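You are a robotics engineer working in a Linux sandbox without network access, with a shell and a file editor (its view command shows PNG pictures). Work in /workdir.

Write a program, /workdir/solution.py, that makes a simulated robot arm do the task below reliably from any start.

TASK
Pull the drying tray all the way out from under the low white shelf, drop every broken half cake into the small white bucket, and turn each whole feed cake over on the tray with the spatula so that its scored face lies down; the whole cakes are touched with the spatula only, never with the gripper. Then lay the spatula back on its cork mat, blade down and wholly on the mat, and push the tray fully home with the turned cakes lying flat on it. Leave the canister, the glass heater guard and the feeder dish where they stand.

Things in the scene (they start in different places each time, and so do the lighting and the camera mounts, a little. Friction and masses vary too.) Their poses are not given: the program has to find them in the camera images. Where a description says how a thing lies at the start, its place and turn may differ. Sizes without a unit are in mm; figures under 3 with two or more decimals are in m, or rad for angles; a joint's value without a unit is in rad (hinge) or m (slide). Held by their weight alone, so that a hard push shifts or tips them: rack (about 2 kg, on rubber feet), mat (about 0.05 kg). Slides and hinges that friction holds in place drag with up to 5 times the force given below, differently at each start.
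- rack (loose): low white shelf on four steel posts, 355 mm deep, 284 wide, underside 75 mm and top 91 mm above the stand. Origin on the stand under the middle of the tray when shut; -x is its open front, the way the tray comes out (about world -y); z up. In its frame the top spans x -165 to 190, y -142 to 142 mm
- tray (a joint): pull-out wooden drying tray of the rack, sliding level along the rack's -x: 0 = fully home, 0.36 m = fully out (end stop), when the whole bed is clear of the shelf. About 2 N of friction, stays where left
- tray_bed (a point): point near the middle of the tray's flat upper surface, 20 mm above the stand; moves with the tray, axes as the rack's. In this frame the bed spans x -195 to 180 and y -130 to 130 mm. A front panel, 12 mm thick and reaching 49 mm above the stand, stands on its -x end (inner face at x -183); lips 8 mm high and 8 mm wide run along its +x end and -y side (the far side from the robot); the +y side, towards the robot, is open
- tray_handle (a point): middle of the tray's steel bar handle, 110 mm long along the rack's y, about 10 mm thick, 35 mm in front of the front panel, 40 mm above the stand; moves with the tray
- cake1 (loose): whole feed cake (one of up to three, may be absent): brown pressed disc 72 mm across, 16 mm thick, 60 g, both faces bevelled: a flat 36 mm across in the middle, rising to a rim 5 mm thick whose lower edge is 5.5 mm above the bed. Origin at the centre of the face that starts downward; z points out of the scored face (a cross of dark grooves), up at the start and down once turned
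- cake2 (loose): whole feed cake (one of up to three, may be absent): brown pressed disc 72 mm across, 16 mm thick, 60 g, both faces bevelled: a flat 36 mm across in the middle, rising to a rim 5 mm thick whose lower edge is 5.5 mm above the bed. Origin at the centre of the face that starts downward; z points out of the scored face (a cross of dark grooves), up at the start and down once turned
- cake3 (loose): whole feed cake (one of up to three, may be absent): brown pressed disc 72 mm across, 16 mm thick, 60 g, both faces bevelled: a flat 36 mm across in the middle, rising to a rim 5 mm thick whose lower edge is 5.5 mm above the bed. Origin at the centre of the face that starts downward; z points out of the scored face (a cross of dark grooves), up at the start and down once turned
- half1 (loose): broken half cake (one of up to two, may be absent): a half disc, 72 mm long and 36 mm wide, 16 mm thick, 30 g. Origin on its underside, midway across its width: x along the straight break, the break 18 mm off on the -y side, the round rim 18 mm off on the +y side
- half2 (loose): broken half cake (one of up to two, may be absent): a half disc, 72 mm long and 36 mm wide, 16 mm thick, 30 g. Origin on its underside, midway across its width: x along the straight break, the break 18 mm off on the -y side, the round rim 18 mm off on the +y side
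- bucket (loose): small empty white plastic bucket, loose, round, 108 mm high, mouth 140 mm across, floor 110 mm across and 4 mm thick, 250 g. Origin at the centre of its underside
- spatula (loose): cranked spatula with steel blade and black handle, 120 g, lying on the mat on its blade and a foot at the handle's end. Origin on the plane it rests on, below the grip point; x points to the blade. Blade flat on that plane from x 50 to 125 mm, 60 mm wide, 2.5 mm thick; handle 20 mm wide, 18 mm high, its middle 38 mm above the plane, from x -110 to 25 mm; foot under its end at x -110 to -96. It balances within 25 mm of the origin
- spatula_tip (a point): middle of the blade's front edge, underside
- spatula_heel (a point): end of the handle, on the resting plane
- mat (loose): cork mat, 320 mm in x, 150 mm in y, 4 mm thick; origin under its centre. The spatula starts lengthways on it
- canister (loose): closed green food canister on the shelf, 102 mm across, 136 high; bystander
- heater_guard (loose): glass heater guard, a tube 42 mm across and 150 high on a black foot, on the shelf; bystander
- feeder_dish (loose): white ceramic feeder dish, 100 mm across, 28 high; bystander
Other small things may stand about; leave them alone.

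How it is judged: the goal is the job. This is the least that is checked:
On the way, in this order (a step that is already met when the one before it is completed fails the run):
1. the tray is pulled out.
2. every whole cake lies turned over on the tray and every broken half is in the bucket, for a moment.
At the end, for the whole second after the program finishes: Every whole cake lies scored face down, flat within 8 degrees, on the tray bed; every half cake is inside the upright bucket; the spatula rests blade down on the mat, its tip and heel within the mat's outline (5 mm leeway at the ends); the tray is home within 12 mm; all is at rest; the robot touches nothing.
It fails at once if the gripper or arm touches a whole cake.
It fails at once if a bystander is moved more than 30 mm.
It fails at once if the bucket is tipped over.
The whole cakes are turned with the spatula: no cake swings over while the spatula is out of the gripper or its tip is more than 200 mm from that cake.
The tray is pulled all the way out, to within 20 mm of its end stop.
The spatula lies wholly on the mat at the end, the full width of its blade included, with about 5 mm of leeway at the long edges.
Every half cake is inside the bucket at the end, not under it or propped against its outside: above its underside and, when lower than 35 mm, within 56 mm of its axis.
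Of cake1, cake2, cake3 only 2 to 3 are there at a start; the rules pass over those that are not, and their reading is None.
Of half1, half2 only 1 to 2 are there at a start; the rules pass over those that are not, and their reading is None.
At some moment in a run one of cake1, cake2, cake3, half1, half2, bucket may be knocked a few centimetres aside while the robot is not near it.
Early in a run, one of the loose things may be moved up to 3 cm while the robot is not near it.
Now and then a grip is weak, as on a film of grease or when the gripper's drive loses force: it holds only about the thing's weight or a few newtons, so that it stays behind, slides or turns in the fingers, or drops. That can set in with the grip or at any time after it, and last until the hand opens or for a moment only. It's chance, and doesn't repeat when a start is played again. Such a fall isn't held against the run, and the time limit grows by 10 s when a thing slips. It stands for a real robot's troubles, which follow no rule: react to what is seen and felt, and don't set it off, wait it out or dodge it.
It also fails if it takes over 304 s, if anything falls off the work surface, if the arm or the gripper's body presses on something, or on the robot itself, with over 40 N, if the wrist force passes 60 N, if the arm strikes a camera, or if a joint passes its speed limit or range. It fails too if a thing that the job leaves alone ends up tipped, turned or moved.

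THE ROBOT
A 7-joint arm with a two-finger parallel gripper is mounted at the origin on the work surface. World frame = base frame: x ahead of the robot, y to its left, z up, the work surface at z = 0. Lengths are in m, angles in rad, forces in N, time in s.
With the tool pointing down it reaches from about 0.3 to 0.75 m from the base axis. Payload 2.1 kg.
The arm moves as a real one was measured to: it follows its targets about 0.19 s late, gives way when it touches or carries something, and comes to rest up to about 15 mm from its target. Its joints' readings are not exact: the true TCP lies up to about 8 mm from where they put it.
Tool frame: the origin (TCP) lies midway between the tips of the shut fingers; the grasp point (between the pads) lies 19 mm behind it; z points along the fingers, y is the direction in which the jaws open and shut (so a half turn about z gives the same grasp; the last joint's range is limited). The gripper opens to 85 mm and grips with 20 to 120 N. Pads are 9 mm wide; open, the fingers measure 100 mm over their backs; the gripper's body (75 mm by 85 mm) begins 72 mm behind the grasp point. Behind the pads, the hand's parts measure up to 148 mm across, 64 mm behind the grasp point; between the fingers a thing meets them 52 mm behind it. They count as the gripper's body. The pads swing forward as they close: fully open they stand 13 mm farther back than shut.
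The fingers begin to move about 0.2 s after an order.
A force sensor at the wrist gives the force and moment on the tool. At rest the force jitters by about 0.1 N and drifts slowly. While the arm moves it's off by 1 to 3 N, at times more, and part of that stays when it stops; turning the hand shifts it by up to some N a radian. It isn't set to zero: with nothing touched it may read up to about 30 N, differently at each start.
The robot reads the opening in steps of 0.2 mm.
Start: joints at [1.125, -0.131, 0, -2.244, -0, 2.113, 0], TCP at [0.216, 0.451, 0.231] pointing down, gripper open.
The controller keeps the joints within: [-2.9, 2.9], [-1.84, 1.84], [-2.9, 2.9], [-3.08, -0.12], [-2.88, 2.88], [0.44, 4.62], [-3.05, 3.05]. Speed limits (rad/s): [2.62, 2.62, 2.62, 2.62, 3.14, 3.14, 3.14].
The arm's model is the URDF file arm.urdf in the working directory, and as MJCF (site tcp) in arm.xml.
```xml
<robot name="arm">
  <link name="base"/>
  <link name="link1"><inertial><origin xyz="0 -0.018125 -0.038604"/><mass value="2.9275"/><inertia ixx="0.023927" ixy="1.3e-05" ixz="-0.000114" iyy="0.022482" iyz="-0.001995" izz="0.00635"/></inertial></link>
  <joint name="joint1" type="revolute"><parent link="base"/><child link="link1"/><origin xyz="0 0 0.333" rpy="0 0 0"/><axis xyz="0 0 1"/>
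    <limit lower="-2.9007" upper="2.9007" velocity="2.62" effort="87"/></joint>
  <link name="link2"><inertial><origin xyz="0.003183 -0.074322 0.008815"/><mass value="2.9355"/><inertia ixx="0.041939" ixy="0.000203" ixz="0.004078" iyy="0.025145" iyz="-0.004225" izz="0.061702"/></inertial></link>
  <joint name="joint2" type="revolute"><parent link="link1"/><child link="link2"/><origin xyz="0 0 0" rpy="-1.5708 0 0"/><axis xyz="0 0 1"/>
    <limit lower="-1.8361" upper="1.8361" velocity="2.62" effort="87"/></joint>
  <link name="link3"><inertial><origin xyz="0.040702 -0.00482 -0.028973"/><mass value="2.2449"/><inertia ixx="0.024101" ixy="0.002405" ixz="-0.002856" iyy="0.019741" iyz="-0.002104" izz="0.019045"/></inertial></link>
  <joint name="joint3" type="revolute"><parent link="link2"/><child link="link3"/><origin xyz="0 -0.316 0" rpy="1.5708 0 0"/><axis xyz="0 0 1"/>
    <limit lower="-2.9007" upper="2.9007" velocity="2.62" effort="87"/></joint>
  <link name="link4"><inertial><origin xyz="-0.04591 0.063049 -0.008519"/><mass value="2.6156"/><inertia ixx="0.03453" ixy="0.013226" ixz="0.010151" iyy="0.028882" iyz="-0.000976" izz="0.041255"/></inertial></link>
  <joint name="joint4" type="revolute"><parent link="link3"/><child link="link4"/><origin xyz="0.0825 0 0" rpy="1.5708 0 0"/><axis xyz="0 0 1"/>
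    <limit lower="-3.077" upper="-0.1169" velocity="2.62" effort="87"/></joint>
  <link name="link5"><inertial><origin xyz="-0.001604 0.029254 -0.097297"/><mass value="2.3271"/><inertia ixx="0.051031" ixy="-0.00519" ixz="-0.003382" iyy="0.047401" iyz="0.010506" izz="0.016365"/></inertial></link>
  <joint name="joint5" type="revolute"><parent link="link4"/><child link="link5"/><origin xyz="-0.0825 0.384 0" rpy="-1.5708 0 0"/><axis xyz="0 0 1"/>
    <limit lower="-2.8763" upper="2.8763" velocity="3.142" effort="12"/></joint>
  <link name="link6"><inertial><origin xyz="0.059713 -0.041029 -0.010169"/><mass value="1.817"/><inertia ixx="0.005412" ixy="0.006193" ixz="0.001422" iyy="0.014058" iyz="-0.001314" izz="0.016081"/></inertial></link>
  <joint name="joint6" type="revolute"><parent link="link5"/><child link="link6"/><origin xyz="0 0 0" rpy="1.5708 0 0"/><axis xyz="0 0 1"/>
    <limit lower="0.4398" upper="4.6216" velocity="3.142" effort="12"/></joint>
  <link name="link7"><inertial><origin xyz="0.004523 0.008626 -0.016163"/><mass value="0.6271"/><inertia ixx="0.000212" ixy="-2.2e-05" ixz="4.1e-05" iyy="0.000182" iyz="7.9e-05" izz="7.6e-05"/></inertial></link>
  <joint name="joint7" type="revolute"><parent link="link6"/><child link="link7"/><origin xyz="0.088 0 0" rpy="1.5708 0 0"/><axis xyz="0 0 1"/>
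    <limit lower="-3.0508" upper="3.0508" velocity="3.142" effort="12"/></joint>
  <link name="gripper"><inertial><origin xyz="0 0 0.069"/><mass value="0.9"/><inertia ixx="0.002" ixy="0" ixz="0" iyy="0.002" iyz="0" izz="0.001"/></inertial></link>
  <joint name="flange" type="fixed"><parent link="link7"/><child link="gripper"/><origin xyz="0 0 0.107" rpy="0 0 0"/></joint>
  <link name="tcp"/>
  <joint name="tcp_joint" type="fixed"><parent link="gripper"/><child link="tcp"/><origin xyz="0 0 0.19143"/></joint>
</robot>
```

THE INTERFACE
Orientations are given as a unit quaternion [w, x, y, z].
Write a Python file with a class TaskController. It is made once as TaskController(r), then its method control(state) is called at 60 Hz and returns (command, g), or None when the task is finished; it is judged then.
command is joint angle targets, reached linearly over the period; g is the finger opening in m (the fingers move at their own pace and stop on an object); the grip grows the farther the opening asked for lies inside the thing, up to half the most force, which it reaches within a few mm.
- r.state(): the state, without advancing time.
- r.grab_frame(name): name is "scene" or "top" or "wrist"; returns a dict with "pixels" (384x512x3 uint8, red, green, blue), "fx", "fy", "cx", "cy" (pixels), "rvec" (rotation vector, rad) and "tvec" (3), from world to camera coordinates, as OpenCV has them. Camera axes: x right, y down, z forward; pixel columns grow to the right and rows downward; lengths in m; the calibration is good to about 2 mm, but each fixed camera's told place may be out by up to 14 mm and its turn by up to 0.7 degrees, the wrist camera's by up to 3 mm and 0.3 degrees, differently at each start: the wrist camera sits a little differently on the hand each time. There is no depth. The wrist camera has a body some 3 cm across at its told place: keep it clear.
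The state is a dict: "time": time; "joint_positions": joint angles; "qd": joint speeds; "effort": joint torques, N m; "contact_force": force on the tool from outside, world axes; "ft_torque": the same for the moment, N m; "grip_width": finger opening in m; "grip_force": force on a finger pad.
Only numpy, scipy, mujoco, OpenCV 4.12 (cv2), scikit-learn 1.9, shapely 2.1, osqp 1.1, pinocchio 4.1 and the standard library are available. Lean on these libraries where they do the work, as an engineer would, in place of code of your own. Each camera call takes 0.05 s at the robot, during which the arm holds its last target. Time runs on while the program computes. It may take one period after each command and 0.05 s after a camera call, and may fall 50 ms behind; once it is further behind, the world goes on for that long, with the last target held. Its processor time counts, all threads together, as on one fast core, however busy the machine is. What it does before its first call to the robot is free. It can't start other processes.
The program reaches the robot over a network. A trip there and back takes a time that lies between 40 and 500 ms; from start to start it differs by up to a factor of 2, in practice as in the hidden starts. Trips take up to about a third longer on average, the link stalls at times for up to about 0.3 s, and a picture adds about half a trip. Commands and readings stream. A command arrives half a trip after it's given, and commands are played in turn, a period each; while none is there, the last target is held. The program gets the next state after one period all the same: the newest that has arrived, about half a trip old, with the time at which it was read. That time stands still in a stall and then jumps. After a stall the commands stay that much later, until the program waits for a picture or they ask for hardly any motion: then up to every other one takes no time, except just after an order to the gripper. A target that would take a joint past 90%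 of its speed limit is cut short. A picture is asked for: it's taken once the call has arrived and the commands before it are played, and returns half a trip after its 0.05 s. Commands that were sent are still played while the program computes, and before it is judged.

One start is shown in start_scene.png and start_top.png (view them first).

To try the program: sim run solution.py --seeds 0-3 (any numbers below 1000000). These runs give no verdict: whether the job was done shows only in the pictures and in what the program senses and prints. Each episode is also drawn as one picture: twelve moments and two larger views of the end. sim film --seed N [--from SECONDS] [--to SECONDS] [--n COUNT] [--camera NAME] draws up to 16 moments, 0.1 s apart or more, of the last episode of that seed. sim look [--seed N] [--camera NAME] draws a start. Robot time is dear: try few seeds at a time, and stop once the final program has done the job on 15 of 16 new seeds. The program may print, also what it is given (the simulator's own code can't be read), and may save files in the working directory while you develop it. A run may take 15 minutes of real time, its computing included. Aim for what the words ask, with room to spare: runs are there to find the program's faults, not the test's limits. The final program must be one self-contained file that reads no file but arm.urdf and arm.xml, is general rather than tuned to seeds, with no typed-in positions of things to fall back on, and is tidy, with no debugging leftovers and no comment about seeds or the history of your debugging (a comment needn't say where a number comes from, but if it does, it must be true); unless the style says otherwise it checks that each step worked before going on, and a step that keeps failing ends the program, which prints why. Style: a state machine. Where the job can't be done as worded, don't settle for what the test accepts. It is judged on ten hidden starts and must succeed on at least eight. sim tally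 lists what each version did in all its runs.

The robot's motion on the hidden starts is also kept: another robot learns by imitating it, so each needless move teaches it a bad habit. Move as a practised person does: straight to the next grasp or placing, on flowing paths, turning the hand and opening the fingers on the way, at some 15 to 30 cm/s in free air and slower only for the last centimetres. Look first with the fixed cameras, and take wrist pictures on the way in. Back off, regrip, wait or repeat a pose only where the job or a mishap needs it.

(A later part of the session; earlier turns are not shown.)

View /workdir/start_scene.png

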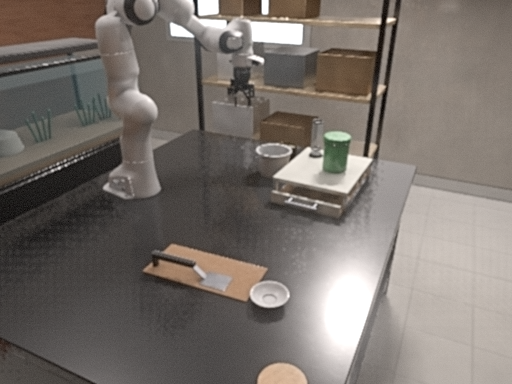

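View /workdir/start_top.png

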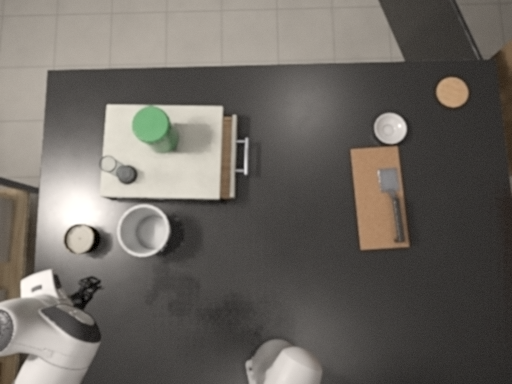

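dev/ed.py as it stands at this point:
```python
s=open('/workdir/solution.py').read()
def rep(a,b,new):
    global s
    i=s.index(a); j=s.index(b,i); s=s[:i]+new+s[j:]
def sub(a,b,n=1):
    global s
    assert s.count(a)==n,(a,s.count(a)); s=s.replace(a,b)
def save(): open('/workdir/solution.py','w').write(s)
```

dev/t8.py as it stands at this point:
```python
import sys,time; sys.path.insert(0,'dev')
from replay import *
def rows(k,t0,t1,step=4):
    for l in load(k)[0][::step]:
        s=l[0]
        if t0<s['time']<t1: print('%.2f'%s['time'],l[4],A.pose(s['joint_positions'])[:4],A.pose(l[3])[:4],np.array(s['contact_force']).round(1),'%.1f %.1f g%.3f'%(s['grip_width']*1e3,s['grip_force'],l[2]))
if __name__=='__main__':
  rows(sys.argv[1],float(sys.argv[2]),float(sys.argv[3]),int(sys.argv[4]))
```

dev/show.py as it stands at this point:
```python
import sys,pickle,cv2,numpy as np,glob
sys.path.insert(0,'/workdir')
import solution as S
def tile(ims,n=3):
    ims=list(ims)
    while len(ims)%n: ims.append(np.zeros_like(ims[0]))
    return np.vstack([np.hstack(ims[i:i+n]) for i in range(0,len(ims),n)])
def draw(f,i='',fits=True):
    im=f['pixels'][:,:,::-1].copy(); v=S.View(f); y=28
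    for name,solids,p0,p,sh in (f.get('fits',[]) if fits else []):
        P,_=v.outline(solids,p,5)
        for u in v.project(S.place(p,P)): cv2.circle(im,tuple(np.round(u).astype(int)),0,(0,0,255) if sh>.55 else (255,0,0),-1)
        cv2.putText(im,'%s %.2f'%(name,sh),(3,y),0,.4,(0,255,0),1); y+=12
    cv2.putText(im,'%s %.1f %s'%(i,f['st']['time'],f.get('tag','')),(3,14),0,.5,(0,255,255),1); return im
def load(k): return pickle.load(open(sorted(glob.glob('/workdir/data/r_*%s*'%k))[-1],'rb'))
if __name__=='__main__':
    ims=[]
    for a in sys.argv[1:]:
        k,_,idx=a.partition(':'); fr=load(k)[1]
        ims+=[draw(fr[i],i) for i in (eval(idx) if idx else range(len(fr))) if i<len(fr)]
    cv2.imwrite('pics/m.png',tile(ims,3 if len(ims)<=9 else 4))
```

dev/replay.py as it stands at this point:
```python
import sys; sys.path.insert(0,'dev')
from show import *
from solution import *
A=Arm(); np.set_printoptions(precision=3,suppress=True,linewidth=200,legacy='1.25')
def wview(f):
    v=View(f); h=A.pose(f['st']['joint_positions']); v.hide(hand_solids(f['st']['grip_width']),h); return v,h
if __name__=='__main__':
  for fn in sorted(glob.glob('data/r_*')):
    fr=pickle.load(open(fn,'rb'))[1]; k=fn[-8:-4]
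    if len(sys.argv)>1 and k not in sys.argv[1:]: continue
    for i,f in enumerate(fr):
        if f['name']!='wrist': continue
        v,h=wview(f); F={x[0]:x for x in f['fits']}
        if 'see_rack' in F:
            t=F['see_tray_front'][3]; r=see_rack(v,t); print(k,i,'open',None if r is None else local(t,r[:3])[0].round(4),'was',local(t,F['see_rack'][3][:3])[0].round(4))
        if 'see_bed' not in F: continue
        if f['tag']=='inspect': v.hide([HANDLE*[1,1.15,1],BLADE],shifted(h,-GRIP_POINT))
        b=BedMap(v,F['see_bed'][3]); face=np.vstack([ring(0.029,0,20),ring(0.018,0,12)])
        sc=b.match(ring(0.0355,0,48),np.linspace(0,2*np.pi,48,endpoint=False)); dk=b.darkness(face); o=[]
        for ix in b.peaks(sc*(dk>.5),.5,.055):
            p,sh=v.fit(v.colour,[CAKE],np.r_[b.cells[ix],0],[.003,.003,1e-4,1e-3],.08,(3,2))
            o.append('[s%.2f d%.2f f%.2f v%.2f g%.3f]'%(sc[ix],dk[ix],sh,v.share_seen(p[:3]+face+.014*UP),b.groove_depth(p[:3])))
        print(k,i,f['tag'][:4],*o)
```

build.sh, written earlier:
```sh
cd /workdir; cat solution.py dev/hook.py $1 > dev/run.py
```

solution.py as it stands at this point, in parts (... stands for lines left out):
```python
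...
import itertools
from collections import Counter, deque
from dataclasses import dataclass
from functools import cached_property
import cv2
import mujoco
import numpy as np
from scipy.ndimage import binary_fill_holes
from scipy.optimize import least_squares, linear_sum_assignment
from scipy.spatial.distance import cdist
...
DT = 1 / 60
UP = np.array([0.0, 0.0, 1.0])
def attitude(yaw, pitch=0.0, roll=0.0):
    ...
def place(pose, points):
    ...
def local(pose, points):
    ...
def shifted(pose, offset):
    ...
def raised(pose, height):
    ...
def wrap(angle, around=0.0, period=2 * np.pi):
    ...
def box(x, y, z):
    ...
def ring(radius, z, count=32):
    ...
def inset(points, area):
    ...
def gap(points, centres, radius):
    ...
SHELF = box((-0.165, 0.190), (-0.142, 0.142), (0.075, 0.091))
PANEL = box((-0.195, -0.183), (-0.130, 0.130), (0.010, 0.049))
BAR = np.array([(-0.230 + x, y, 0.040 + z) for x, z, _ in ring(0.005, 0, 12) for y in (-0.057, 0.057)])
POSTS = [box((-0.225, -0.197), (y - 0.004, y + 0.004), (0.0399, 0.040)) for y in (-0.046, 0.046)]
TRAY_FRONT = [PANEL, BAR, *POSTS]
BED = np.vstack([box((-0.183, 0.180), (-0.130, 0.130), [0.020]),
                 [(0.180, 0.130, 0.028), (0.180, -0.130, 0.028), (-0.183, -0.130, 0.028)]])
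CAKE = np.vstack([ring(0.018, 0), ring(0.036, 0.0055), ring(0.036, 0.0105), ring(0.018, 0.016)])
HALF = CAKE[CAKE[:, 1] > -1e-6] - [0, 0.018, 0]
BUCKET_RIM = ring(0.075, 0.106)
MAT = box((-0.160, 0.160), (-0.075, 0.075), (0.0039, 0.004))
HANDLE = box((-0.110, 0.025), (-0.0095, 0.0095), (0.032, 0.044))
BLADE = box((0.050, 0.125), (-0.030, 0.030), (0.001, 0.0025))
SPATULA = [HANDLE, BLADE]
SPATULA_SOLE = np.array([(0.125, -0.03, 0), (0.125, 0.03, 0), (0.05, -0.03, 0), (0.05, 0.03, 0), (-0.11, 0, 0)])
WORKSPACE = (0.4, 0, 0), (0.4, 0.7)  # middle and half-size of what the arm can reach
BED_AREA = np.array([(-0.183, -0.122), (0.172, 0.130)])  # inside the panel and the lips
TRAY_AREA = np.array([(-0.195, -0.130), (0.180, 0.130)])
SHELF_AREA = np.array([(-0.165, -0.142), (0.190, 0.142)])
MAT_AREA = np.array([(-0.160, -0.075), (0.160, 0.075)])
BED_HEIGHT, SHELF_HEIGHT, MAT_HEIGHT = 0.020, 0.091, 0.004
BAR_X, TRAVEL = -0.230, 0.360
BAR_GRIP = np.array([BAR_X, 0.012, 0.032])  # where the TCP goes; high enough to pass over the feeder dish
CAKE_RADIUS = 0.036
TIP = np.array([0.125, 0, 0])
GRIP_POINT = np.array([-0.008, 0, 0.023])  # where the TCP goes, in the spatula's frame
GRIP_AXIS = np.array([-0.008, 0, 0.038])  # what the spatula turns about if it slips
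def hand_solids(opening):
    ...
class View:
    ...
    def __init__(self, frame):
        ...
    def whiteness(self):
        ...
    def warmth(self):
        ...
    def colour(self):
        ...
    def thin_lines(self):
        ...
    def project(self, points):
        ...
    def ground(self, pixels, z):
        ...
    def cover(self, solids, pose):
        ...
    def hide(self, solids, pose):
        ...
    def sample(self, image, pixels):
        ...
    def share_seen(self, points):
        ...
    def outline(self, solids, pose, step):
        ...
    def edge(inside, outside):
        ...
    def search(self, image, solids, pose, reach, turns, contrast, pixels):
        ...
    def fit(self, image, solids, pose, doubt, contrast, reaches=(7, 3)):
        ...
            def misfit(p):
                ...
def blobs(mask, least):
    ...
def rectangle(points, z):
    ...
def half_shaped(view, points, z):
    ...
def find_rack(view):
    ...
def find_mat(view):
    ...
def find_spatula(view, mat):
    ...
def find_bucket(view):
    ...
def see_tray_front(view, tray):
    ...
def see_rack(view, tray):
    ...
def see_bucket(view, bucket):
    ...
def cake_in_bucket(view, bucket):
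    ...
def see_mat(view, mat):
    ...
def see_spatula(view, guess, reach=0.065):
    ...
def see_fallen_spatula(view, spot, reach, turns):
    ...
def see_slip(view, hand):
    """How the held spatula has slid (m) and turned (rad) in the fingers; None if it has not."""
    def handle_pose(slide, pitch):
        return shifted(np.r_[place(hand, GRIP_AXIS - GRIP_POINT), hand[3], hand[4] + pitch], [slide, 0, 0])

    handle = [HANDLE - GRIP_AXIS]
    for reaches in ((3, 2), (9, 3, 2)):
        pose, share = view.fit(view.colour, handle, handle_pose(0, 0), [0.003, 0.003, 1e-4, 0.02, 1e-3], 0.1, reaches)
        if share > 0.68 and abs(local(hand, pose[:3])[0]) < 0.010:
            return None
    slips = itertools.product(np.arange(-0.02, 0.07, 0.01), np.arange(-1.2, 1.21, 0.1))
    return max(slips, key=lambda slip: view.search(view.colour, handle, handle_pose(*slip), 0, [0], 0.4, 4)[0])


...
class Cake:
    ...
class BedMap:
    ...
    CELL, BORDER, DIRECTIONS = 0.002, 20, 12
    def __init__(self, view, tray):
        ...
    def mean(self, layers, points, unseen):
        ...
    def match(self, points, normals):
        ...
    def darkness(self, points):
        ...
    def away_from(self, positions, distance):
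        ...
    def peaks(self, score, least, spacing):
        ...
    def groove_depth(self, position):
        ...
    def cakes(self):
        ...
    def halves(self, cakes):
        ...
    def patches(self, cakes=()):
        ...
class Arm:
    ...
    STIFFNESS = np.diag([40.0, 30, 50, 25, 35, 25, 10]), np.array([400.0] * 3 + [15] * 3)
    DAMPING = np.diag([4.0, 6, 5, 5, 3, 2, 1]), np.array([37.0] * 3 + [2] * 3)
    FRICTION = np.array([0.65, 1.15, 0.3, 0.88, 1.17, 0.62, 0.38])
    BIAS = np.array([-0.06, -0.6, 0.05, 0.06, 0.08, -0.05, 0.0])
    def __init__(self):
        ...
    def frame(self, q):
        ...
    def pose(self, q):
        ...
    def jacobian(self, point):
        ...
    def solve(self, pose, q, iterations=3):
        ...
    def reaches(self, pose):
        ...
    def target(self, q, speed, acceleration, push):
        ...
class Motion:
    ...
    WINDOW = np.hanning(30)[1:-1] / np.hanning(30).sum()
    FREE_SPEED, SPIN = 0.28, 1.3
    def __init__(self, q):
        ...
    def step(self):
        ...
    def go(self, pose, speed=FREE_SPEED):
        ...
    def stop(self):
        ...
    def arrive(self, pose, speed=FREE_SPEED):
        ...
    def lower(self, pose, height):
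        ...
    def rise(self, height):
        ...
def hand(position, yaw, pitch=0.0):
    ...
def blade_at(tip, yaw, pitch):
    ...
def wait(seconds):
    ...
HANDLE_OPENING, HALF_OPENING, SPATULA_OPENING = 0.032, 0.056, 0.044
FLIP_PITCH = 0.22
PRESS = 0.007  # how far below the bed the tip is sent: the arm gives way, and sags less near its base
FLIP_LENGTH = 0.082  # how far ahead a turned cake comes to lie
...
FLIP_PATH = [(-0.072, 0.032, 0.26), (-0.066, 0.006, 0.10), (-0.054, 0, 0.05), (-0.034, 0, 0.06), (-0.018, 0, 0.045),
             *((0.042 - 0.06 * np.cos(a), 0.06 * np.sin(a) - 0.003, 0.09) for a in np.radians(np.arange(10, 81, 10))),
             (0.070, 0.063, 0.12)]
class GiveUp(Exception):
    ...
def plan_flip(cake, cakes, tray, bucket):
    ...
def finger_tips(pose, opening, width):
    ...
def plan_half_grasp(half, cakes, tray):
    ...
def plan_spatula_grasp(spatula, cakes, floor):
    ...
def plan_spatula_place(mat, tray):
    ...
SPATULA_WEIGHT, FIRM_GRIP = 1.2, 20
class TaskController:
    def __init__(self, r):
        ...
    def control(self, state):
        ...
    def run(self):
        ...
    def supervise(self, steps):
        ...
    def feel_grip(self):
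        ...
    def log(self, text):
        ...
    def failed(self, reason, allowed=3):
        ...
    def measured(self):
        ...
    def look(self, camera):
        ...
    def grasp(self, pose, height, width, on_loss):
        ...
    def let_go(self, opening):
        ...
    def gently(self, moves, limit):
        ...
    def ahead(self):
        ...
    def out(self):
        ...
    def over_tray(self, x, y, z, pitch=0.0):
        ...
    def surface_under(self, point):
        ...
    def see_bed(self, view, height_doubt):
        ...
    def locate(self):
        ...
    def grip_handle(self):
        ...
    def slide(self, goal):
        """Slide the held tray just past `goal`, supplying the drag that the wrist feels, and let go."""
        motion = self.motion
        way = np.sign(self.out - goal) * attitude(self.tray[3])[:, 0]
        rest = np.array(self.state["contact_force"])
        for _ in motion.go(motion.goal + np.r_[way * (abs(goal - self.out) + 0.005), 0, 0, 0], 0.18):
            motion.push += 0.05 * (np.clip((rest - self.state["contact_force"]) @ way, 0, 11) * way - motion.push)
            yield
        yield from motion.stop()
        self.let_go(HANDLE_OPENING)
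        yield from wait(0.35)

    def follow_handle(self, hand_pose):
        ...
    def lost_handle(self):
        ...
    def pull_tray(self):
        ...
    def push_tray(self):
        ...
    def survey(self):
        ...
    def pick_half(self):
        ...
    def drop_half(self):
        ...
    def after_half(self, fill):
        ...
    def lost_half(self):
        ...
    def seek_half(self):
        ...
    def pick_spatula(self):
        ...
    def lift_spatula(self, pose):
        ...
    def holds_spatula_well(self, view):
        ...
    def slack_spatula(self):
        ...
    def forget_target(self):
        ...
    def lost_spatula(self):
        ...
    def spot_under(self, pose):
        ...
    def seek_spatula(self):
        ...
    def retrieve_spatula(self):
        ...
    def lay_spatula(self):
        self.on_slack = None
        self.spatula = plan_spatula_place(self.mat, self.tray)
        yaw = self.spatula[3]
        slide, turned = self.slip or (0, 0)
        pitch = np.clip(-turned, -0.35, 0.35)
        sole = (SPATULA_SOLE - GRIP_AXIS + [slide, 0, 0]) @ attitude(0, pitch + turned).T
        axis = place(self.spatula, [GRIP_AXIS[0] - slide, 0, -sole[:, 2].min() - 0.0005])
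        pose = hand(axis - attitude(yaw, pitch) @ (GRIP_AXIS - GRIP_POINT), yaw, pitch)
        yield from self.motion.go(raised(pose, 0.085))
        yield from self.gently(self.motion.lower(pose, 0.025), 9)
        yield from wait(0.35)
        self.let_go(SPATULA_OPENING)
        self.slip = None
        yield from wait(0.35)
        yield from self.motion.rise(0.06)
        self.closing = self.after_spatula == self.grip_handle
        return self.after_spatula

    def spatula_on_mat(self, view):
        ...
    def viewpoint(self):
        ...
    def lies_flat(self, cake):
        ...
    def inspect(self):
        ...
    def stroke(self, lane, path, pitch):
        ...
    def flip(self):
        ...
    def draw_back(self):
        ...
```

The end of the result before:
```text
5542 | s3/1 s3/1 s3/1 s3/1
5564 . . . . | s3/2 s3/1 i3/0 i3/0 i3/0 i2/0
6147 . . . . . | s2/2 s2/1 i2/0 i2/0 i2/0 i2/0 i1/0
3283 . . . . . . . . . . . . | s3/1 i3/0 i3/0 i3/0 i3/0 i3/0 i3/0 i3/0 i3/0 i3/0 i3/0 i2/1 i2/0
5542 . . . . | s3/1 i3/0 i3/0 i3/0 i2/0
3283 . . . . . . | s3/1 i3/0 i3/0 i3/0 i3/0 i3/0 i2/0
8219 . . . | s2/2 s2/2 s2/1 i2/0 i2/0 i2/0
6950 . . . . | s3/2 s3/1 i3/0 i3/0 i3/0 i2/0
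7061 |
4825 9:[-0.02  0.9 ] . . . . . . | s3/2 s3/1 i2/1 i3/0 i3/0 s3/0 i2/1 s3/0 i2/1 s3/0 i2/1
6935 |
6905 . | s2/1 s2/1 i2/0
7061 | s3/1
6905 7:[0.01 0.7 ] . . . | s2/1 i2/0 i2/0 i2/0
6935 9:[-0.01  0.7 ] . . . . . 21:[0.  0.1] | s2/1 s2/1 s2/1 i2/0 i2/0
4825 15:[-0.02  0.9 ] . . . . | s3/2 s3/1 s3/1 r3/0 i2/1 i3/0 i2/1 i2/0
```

```bash
cd /workdir && python - <<'E'
import sys; sys.path.insert(0,'dev')
from ed import *
sub('''    slips = itertools.product(np.arange(-0.02, 0.07, 0.01), np.arange(-1.2, 1.21, 0.1))
    return max(slips, key=lambda slip: view.search(view.colour, handle, handle_pose(*slip), 0, [0], 0.4, 4)[0])
''','''    slips = itertools.product(np.arange(-0.02, 0.07, 0.01), np.arange(-1.2, 1.21, 0.1))
    slide, pitch = max(slips, key=lambda slip: view.search(view.colour, handle, handle_pose(*slip), 0, [0], 0.4, 4)[0])
    return (slide, pitch) if abs(slide) > 0.005 or abs(pitch) > 0.15 else None
''')
rep("        sole = (SPATULA_SOLE - GRIP_AXIS","        yield from wait(0.35)",'''        axis = place(self.spatula, GRIP_AXIS - [slide, 0, 0.0005])
        pose = hand(axis - attitude(yaw, pitch) @ (GRIP_AXIS - GRIP_POINT), yaw, pitch)
        hang = TIP[0] * abs(np.sin(pitch + turned))  # a spatula that has turned in the fingers touches down early
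        yield from self.motion.go(raised(pose, 0.085 + hang))
        yield from self.gently(self.motion.lower(pose, 0.025 + hang), 9)
''')
save()
E
cat > dev/f4.py <<'E'
VERBOSE=True
_pf=plan_flip; _calls=[0]; _once=[1]
def plan_flip(cake,cakes,*a):
    return None if _calls[0]==1 else _pf(cake,cakes,*a)
_lf=_Base.lies_flat
def _lies(s,c):
    if _once[0]: _once[0]=0; return False
    return _lf(s,c)
_Base.lies_flat=_lies
def FAULT(s,out):
    _calls[0]=s._cnt['flip']+s._cnt['draw_back']
    return out
E
cat > dev/f5.py <<'E'
VERBOSE=True
def FAULT(s,out):
    t,n,c=s._tag,s._n,s._cnt
    if t=='inspect' and c[t]==2 and 5<n<40: return out[0],.0199
    return out
E
sh dev/build.sh dev/f4.py; cp dev/run.py dev/runf4.py; sh dev/build.sh dev/f5.py; cp dev/run.py dev/runf5.py
(sim run dev/runf4.py --seeds 16,17 > /tmp/a.txt 2>&1 &  sim run dev/runf5.py --seeds 15,18 > /tmp/b.txt 2>&1; wait); cat /tmp/a.txt /tmp/b.txt
```

```text
seed 16: ran (68.13 s, 1.03 s of it while the program computed)
  peaks (forces smoothed over 0.04 s; joint_speed as a share of its limit): {'wrist_N': 8.53, 'joint_speed': 0.56}
  printed:
       0.0 s  locate
       0.2 s  grip_handle
       4.7 s  pull_tray
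       8.1 s  survey
       9.8 s  on the bed: 2 whole, 2 broken
       9.8 s  pick_half
      11.5 s  drop_half
      12.4 s  the grip was lost
      12.4 s  lost_half
      12.4 s  survey
      13.9 s  on the bed: 2 whole, 2 broken
      13.9 s  pick_half
      16.1 s  drop_half
      20.9 s  survey
      23.4 s  on the bed: 2 whole, 1 broken
      23.4 s  pick_half
      25.1 s  drop_half
      29.6 s  pick_spatula
      35.3 s  inspect
      38.4 s  cakes: scored, scored
      38.4 s  flip
      41.9 s  inspect
      43.3 s  cakes: turned, scored
      43.3 s  a cake has no room
      43.3 s  draw_back
      45.8 s  inspect
      47.5 s  cakes: turned, scored
      47.5 s  flip
      51.2 s  inspect
      52.5 s  cakes: turned, turned
      52.5 s  a cake has no room
      52.5 s  draw_back
      55.8 s  inspect
      57.1 s  cakes: turned, turned
      57.1 s  lay_spatula
      59.5 s  grip_handle
      60.8 s  the spatula lies 38 mm inside the mat's edge
      62.4 s  push_tray
      66.4 s  the tray stands 1 mm out
      66.4 s  the job is done
    saved data/r_06080241_5590.pkl
seed 17: ran (55.68 s, 0.92 s of it while the program computed)
  peaks (forces smoothed over 0.04 s; joint_speed as a share of its limit): {'wrist_N': 10.88, 'joint_speed': 0.63}
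  printed:
       0.0 s  locate
       0.2 s  grip_handle
       4.8 s  pull_tray
       8.3 s  survey
       9.8 s  on the bed: 2 whole, 1 broken
       9.8 s  pick_half
      11.6 s  drop_half
      16.5 s  pick_spatula
      22.2 s  inspect
      25.4 s  cakes: scored, scored
      25.4 s  flip
      29.0 s  inspect
      30.5 s  cakes: turned, scored
      30.5 s  a cake has no room
      30.5 s  draw_back
      33.0 s  inspect
      34.4 s  cakes: turned, scored
      34.4 s  flip
      38.1 s  inspect
      39.4 s  cakes: turned, turned
      39.4 s  a cake has no room
      39.4 s  draw_back
      42.7 s  inspect
      44.1 s  cakes: turned, turned
      44.1 s  lay_spatula
      46.7 s  grip_handle
      48.4 s  the spatula lies 35 mm inside the mat's edge
      50.0 s  push_tray
      54.0 s  the tray stands 1 mm out
      54.0 s  the job is done
    saved data/r_06080149_5934.pkl
seed 16 drawn, picture: /workdir/pics/film_40_16.png
seed 17 drawn, picture: /workdir/pics/film_40_17.png
2 run
seed 15: ran (47.75 s, 0.87 s of it while the program computed)
  peaks (forces smoothed over 0.04 s; joint_speed as a share of its limit): {'wrist_N': 9.55, 'joint_speed': 0.4}
  printed:
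       0.0 s  locate
       0.2 s  grip_handle
       4.7 s  pull_tray
       8.3 s  survey
      10.1 s  on the bed: 2 whole, 1 broken
      10.1 s  pick_half
      11.8 s  drop_half
      16.6 s  pick_spatula
      20.1 s  the mat was not seen
      20.1 s  pick_spatula
      23.1 s  inspect
      26.4 s  cakes: scored, scored
      26.4 s  flip
      30.0 s  inspect
      30.7 s  the grip has gone slack
      30.7 s  slack_spatula
      31.4 s  inspect
      31.8 s  cakes: turned, scored
      31.8 s  flip
      35.3 s  inspect
      36.8 s  cakes: turned, turned
      36.8 s  lay_spatula
      39.0 s  grip_handle
      40.3 s  the spatula lies 38 mm inside the mat's edge
      41.9 s  push_tray
      46.0 s  the tray stands 2 mm out
      46.0 s  the job is done
    saved data/r_06080144_6935.pkl
seed 18: ran (53.43 s, 0.82 s of it while the program computed)
  peaks (forces smoothed over 0.04 s; joint_speed as a share of its limit): {'wrist_N': 9.7, 'joint_speed': 0.39}
  printed:
       0.0 s  locate
       0.2 s  grip_handle
       4.9 s  pull_tray
       8.2 s  survey
       9.8 s  on the bed: 3 whole, 1 broken
       9.8 s  pick_half
      11.5 s  drop_half
      16.1 s  pick_spatula
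      22.0 s  inspect
      25.6 s  cakes: scored, scored, scored
      25.6 s  flip
      29.2 s  inspect
      29.8 s  the grip has gone slack
      29.8 s  slack_spatula
      30.4 s  inspect
      30.8 s  cakes: turned, scored, scored
      30.8 s  flip
      34.4 s  inspect
      35.7 s  cakes: turned, unseen, scored
      35.7 s  a whole cake is not in sight
      35.7 s  inspect
      37.2 s  cakes: turned, turned, scored
      37.2 s  flip
      41.2 s  inspect
      42.5 s  cakes: turned, turned, turned
      42.5 s  lay_spatula
      44.6 s  grip_handle
      46.0 s  the spatula lies 37 mm inside the mat's edge
      47.6 s  push_tray
      51.7 s  the tray stands 1 mm out
      51.7 s  the job is done
    saved data/r_06080150_6235.pkl
seed 15 drawn, picture: /workdir/pics/film_39_15.png
seed 18 drawn, picture: /workdir/pics/film_39_18.png
2 run
```

```bash
cd /workdir && python dev/t8.py 5590 11.2 12.5 3; python dev/show.py "5590:[3,4,5,12,13,14,15]" "6935:[6,7]" "6235:[9,10,11]"; python - <<'E'
import sys; sys.path.insert(0,'dev')
from replay import *
for k in ('5590','5934','6235'):
    log=load(k)[0]; Q=np.array([l[0]['qd'] for l in log])/[2.62,2.62,2.62,2.62,3.14,3.14,3.14]; i=abs(Q).max(1).argmax(); print(k,log[i][0]['time'],log[i][4],Q[i],log[i][3])
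E
```

View /workdir/pics/m.png

```text
11.21 pick_half [ 0.609 -0.153  0.031  0.48 ] [ 0.61  -0.155  0.026  0.478] [ 6.5 -1.3  7.4] 56.1 0.0 g0.000
11.27 pick_half [ 0.609 -0.153  0.028  0.48 ] [ 0.61  -0.155  0.026  0.478] [ 6.6 -1.5  7.3] 56.1 0.0 g0.000
11.31 pick_half [ 0.609 -0.153  0.027  0.48 ] [ 0.61  -0.155  0.026  0.478] [ 6.9 -1.9  6.9] 56.1 0.0 g0.000
11.38 pick_half [ 0.609 -0.153  0.026  0.48 ] [ 0.61  -0.155  0.026  0.478] [ 6.5 -1.6  7.4] 56.1 0.0 g0.000
11.42 pick_half [ 0.609 -0.153  0.026  0.48 ] [ 0.61  -0.155  0.026  0.478] [ 6.7 -1.7  7.6] 56.1 0.0 g0.000
11.47 pick_half [ 0.609 -0.153  0.026  0.48 ] [ 0.61  -0.155  0.026  0.478] [ 6.7 -1.6  7.4] 49.9 0.0 g0.000
11.53 drop_half [ 0.609 -0.153  0.026  0.48 ] [ 0.61  -0.155  0.026  0.478] [ 6.9 -1.8  7.7] 41.4 0.0 g0.000
11.57 drop_half [ 0.609 -0.153  0.026  0.48 ] [ 0.61  -0.155  0.026  0.478] [ 5.9 -1.9 11.8] 35.2 8.2 g0.000
11.62 drop_half [ 0.609 -0.153  0.026  0.48 ] [ 0.61  -0.155  0.027  0.478] [ 6.4 -1.7  7.3] 32.1 60.0 g0.000
11.68 drop_half [ 0.609 -0.153  0.026  0.48 ] [ 0.61  -0.155  0.029  0.478] [ 5.9 -1.3  9.1] 32.1 60.0 g0.000
11.72 drop_half [ 0.609 -0.153  0.026  0.48 ] [ 0.61  -0.155  0.032  0.478] [ 6.7 -1.7  7.9] 32.1 60.0 g0.000
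11.78 drop_half [ 0.609 -0.153  0.026  0.48 ] [ 0.61  -0.155  0.037  0.478] [ 6.4 -1.5  8.6] 32.1 60.0 g0.000
11.82 drop_half [ 0.609 -0.153  0.026  0.48 ] [ 0.61  -0.155  0.044  0.478] [ 6.4 -1.7  8.5] 32.1 60.0 g0.000
11.88 drop_half [ 0.609 -0.153  0.027  0.48 ] [ 0.61  -0.155  0.053  0.478] [ 6.6 -1.7  7.4] 32.1 60.0 g0.000
11.93 drop_half [ 0.61  -0.153  0.028  0.48 ] [ 0.609 -0.153  0.061  0.478] [ 6.7 -1.4  6.4] 32.1 59.9 g0.000
11.97 drop_half [ 0.61  -0.153  0.03   0.48 ] [ 0.607 -0.15   0.068  0.478] [ 6.5 -1.7  5.8] 32.1 59.9 g0.000
12.02 drop_half [ 0.61  -0.153  0.034  0.48 ] [ 0.604 -0.144  0.075  0.478] [ 6.2 -1.3  6.5] 32.1 59.9 g0.000
12.07 drop_half [ 0.61  -0.153  0.04   0.48 ] [ 0.599 -0.135  0.08   0.478] [ 6.5 -0.8  6.6] 32.1 58.6 g0.000
12.12 drop_half [ 0.609 -0.153  0.047  0.48 ] [ 0.594 -0.125  0.084  0.478] [ 6.5 -1.9  7.2] 34.3 18.8 g0.000
12.17 drop_half [ 0.609 -0.153  0.056  0.481] [ 0.588 -0.114  0.087  0.478] [ 6.5 -2.3  7.5] 35.6 3.3 g0.000
12.22 drop_half [ 0.608 -0.151  0.064  0.481] [ 0.581 -0.102  0.09   0.478] [ 7.2 -3.4  8.5] 35.6 2.2 g0.000
12.28 drop_half [ 0.606 -0.145  0.072  0.481] [ 0.575 -0.09   0.094  0.478] [ 7.3 -3.5  9.3] 35.6 0.0 g0.000
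12.32 drop_half [ 0.602 -0.138  0.078  0.481] [ 0.568 -0.078  0.097  0.478] [ 7.4 -3.8  9.2] 27.5 0.0 g0.000
12.37 drop_half [ 0.598 -0.129  0.082  0.481] [ 0.562 -0.066  0.1    0.478] [ 6.8 -3.1  9.2] 17.4 0.0 g0.000
12.43 drop_half [ 0.591 -0.116  0.086  0.482] [ 0.555 -0.054  0.103  0.478] [ 5.9 -3.1  7.9] 3.3 0.0 g0.000
12.47 survey [ 0.586 -0.106  0.088  0.482] [ 0.549 -0.043  0.106  0.478] [ 5.8 -2.6  7.5] 0.2 0.0 g0.056
5590 56.4 inspect [-0.156 -0.401 -0.013 -0.434 -0.002  0.555 -0.117] [-0.281  0.111 -0.007 -2.142 -0.017  2.2   -0.262]
5934 43.3917 inspect [-0.115 -0.428 -0.012 -0.393 -0.034  0.628 -0.092] [-0.174  0.135 -0.005 -2.126  0.006  2.284 -0.169]
6235 25.0833 inspect [ 0.072  0.006  0.001  0.021  0.062  0.022 -0.393] [ 0.028  0.099  0.002 -2.222 -0.023  2.47   0.11 ]
```

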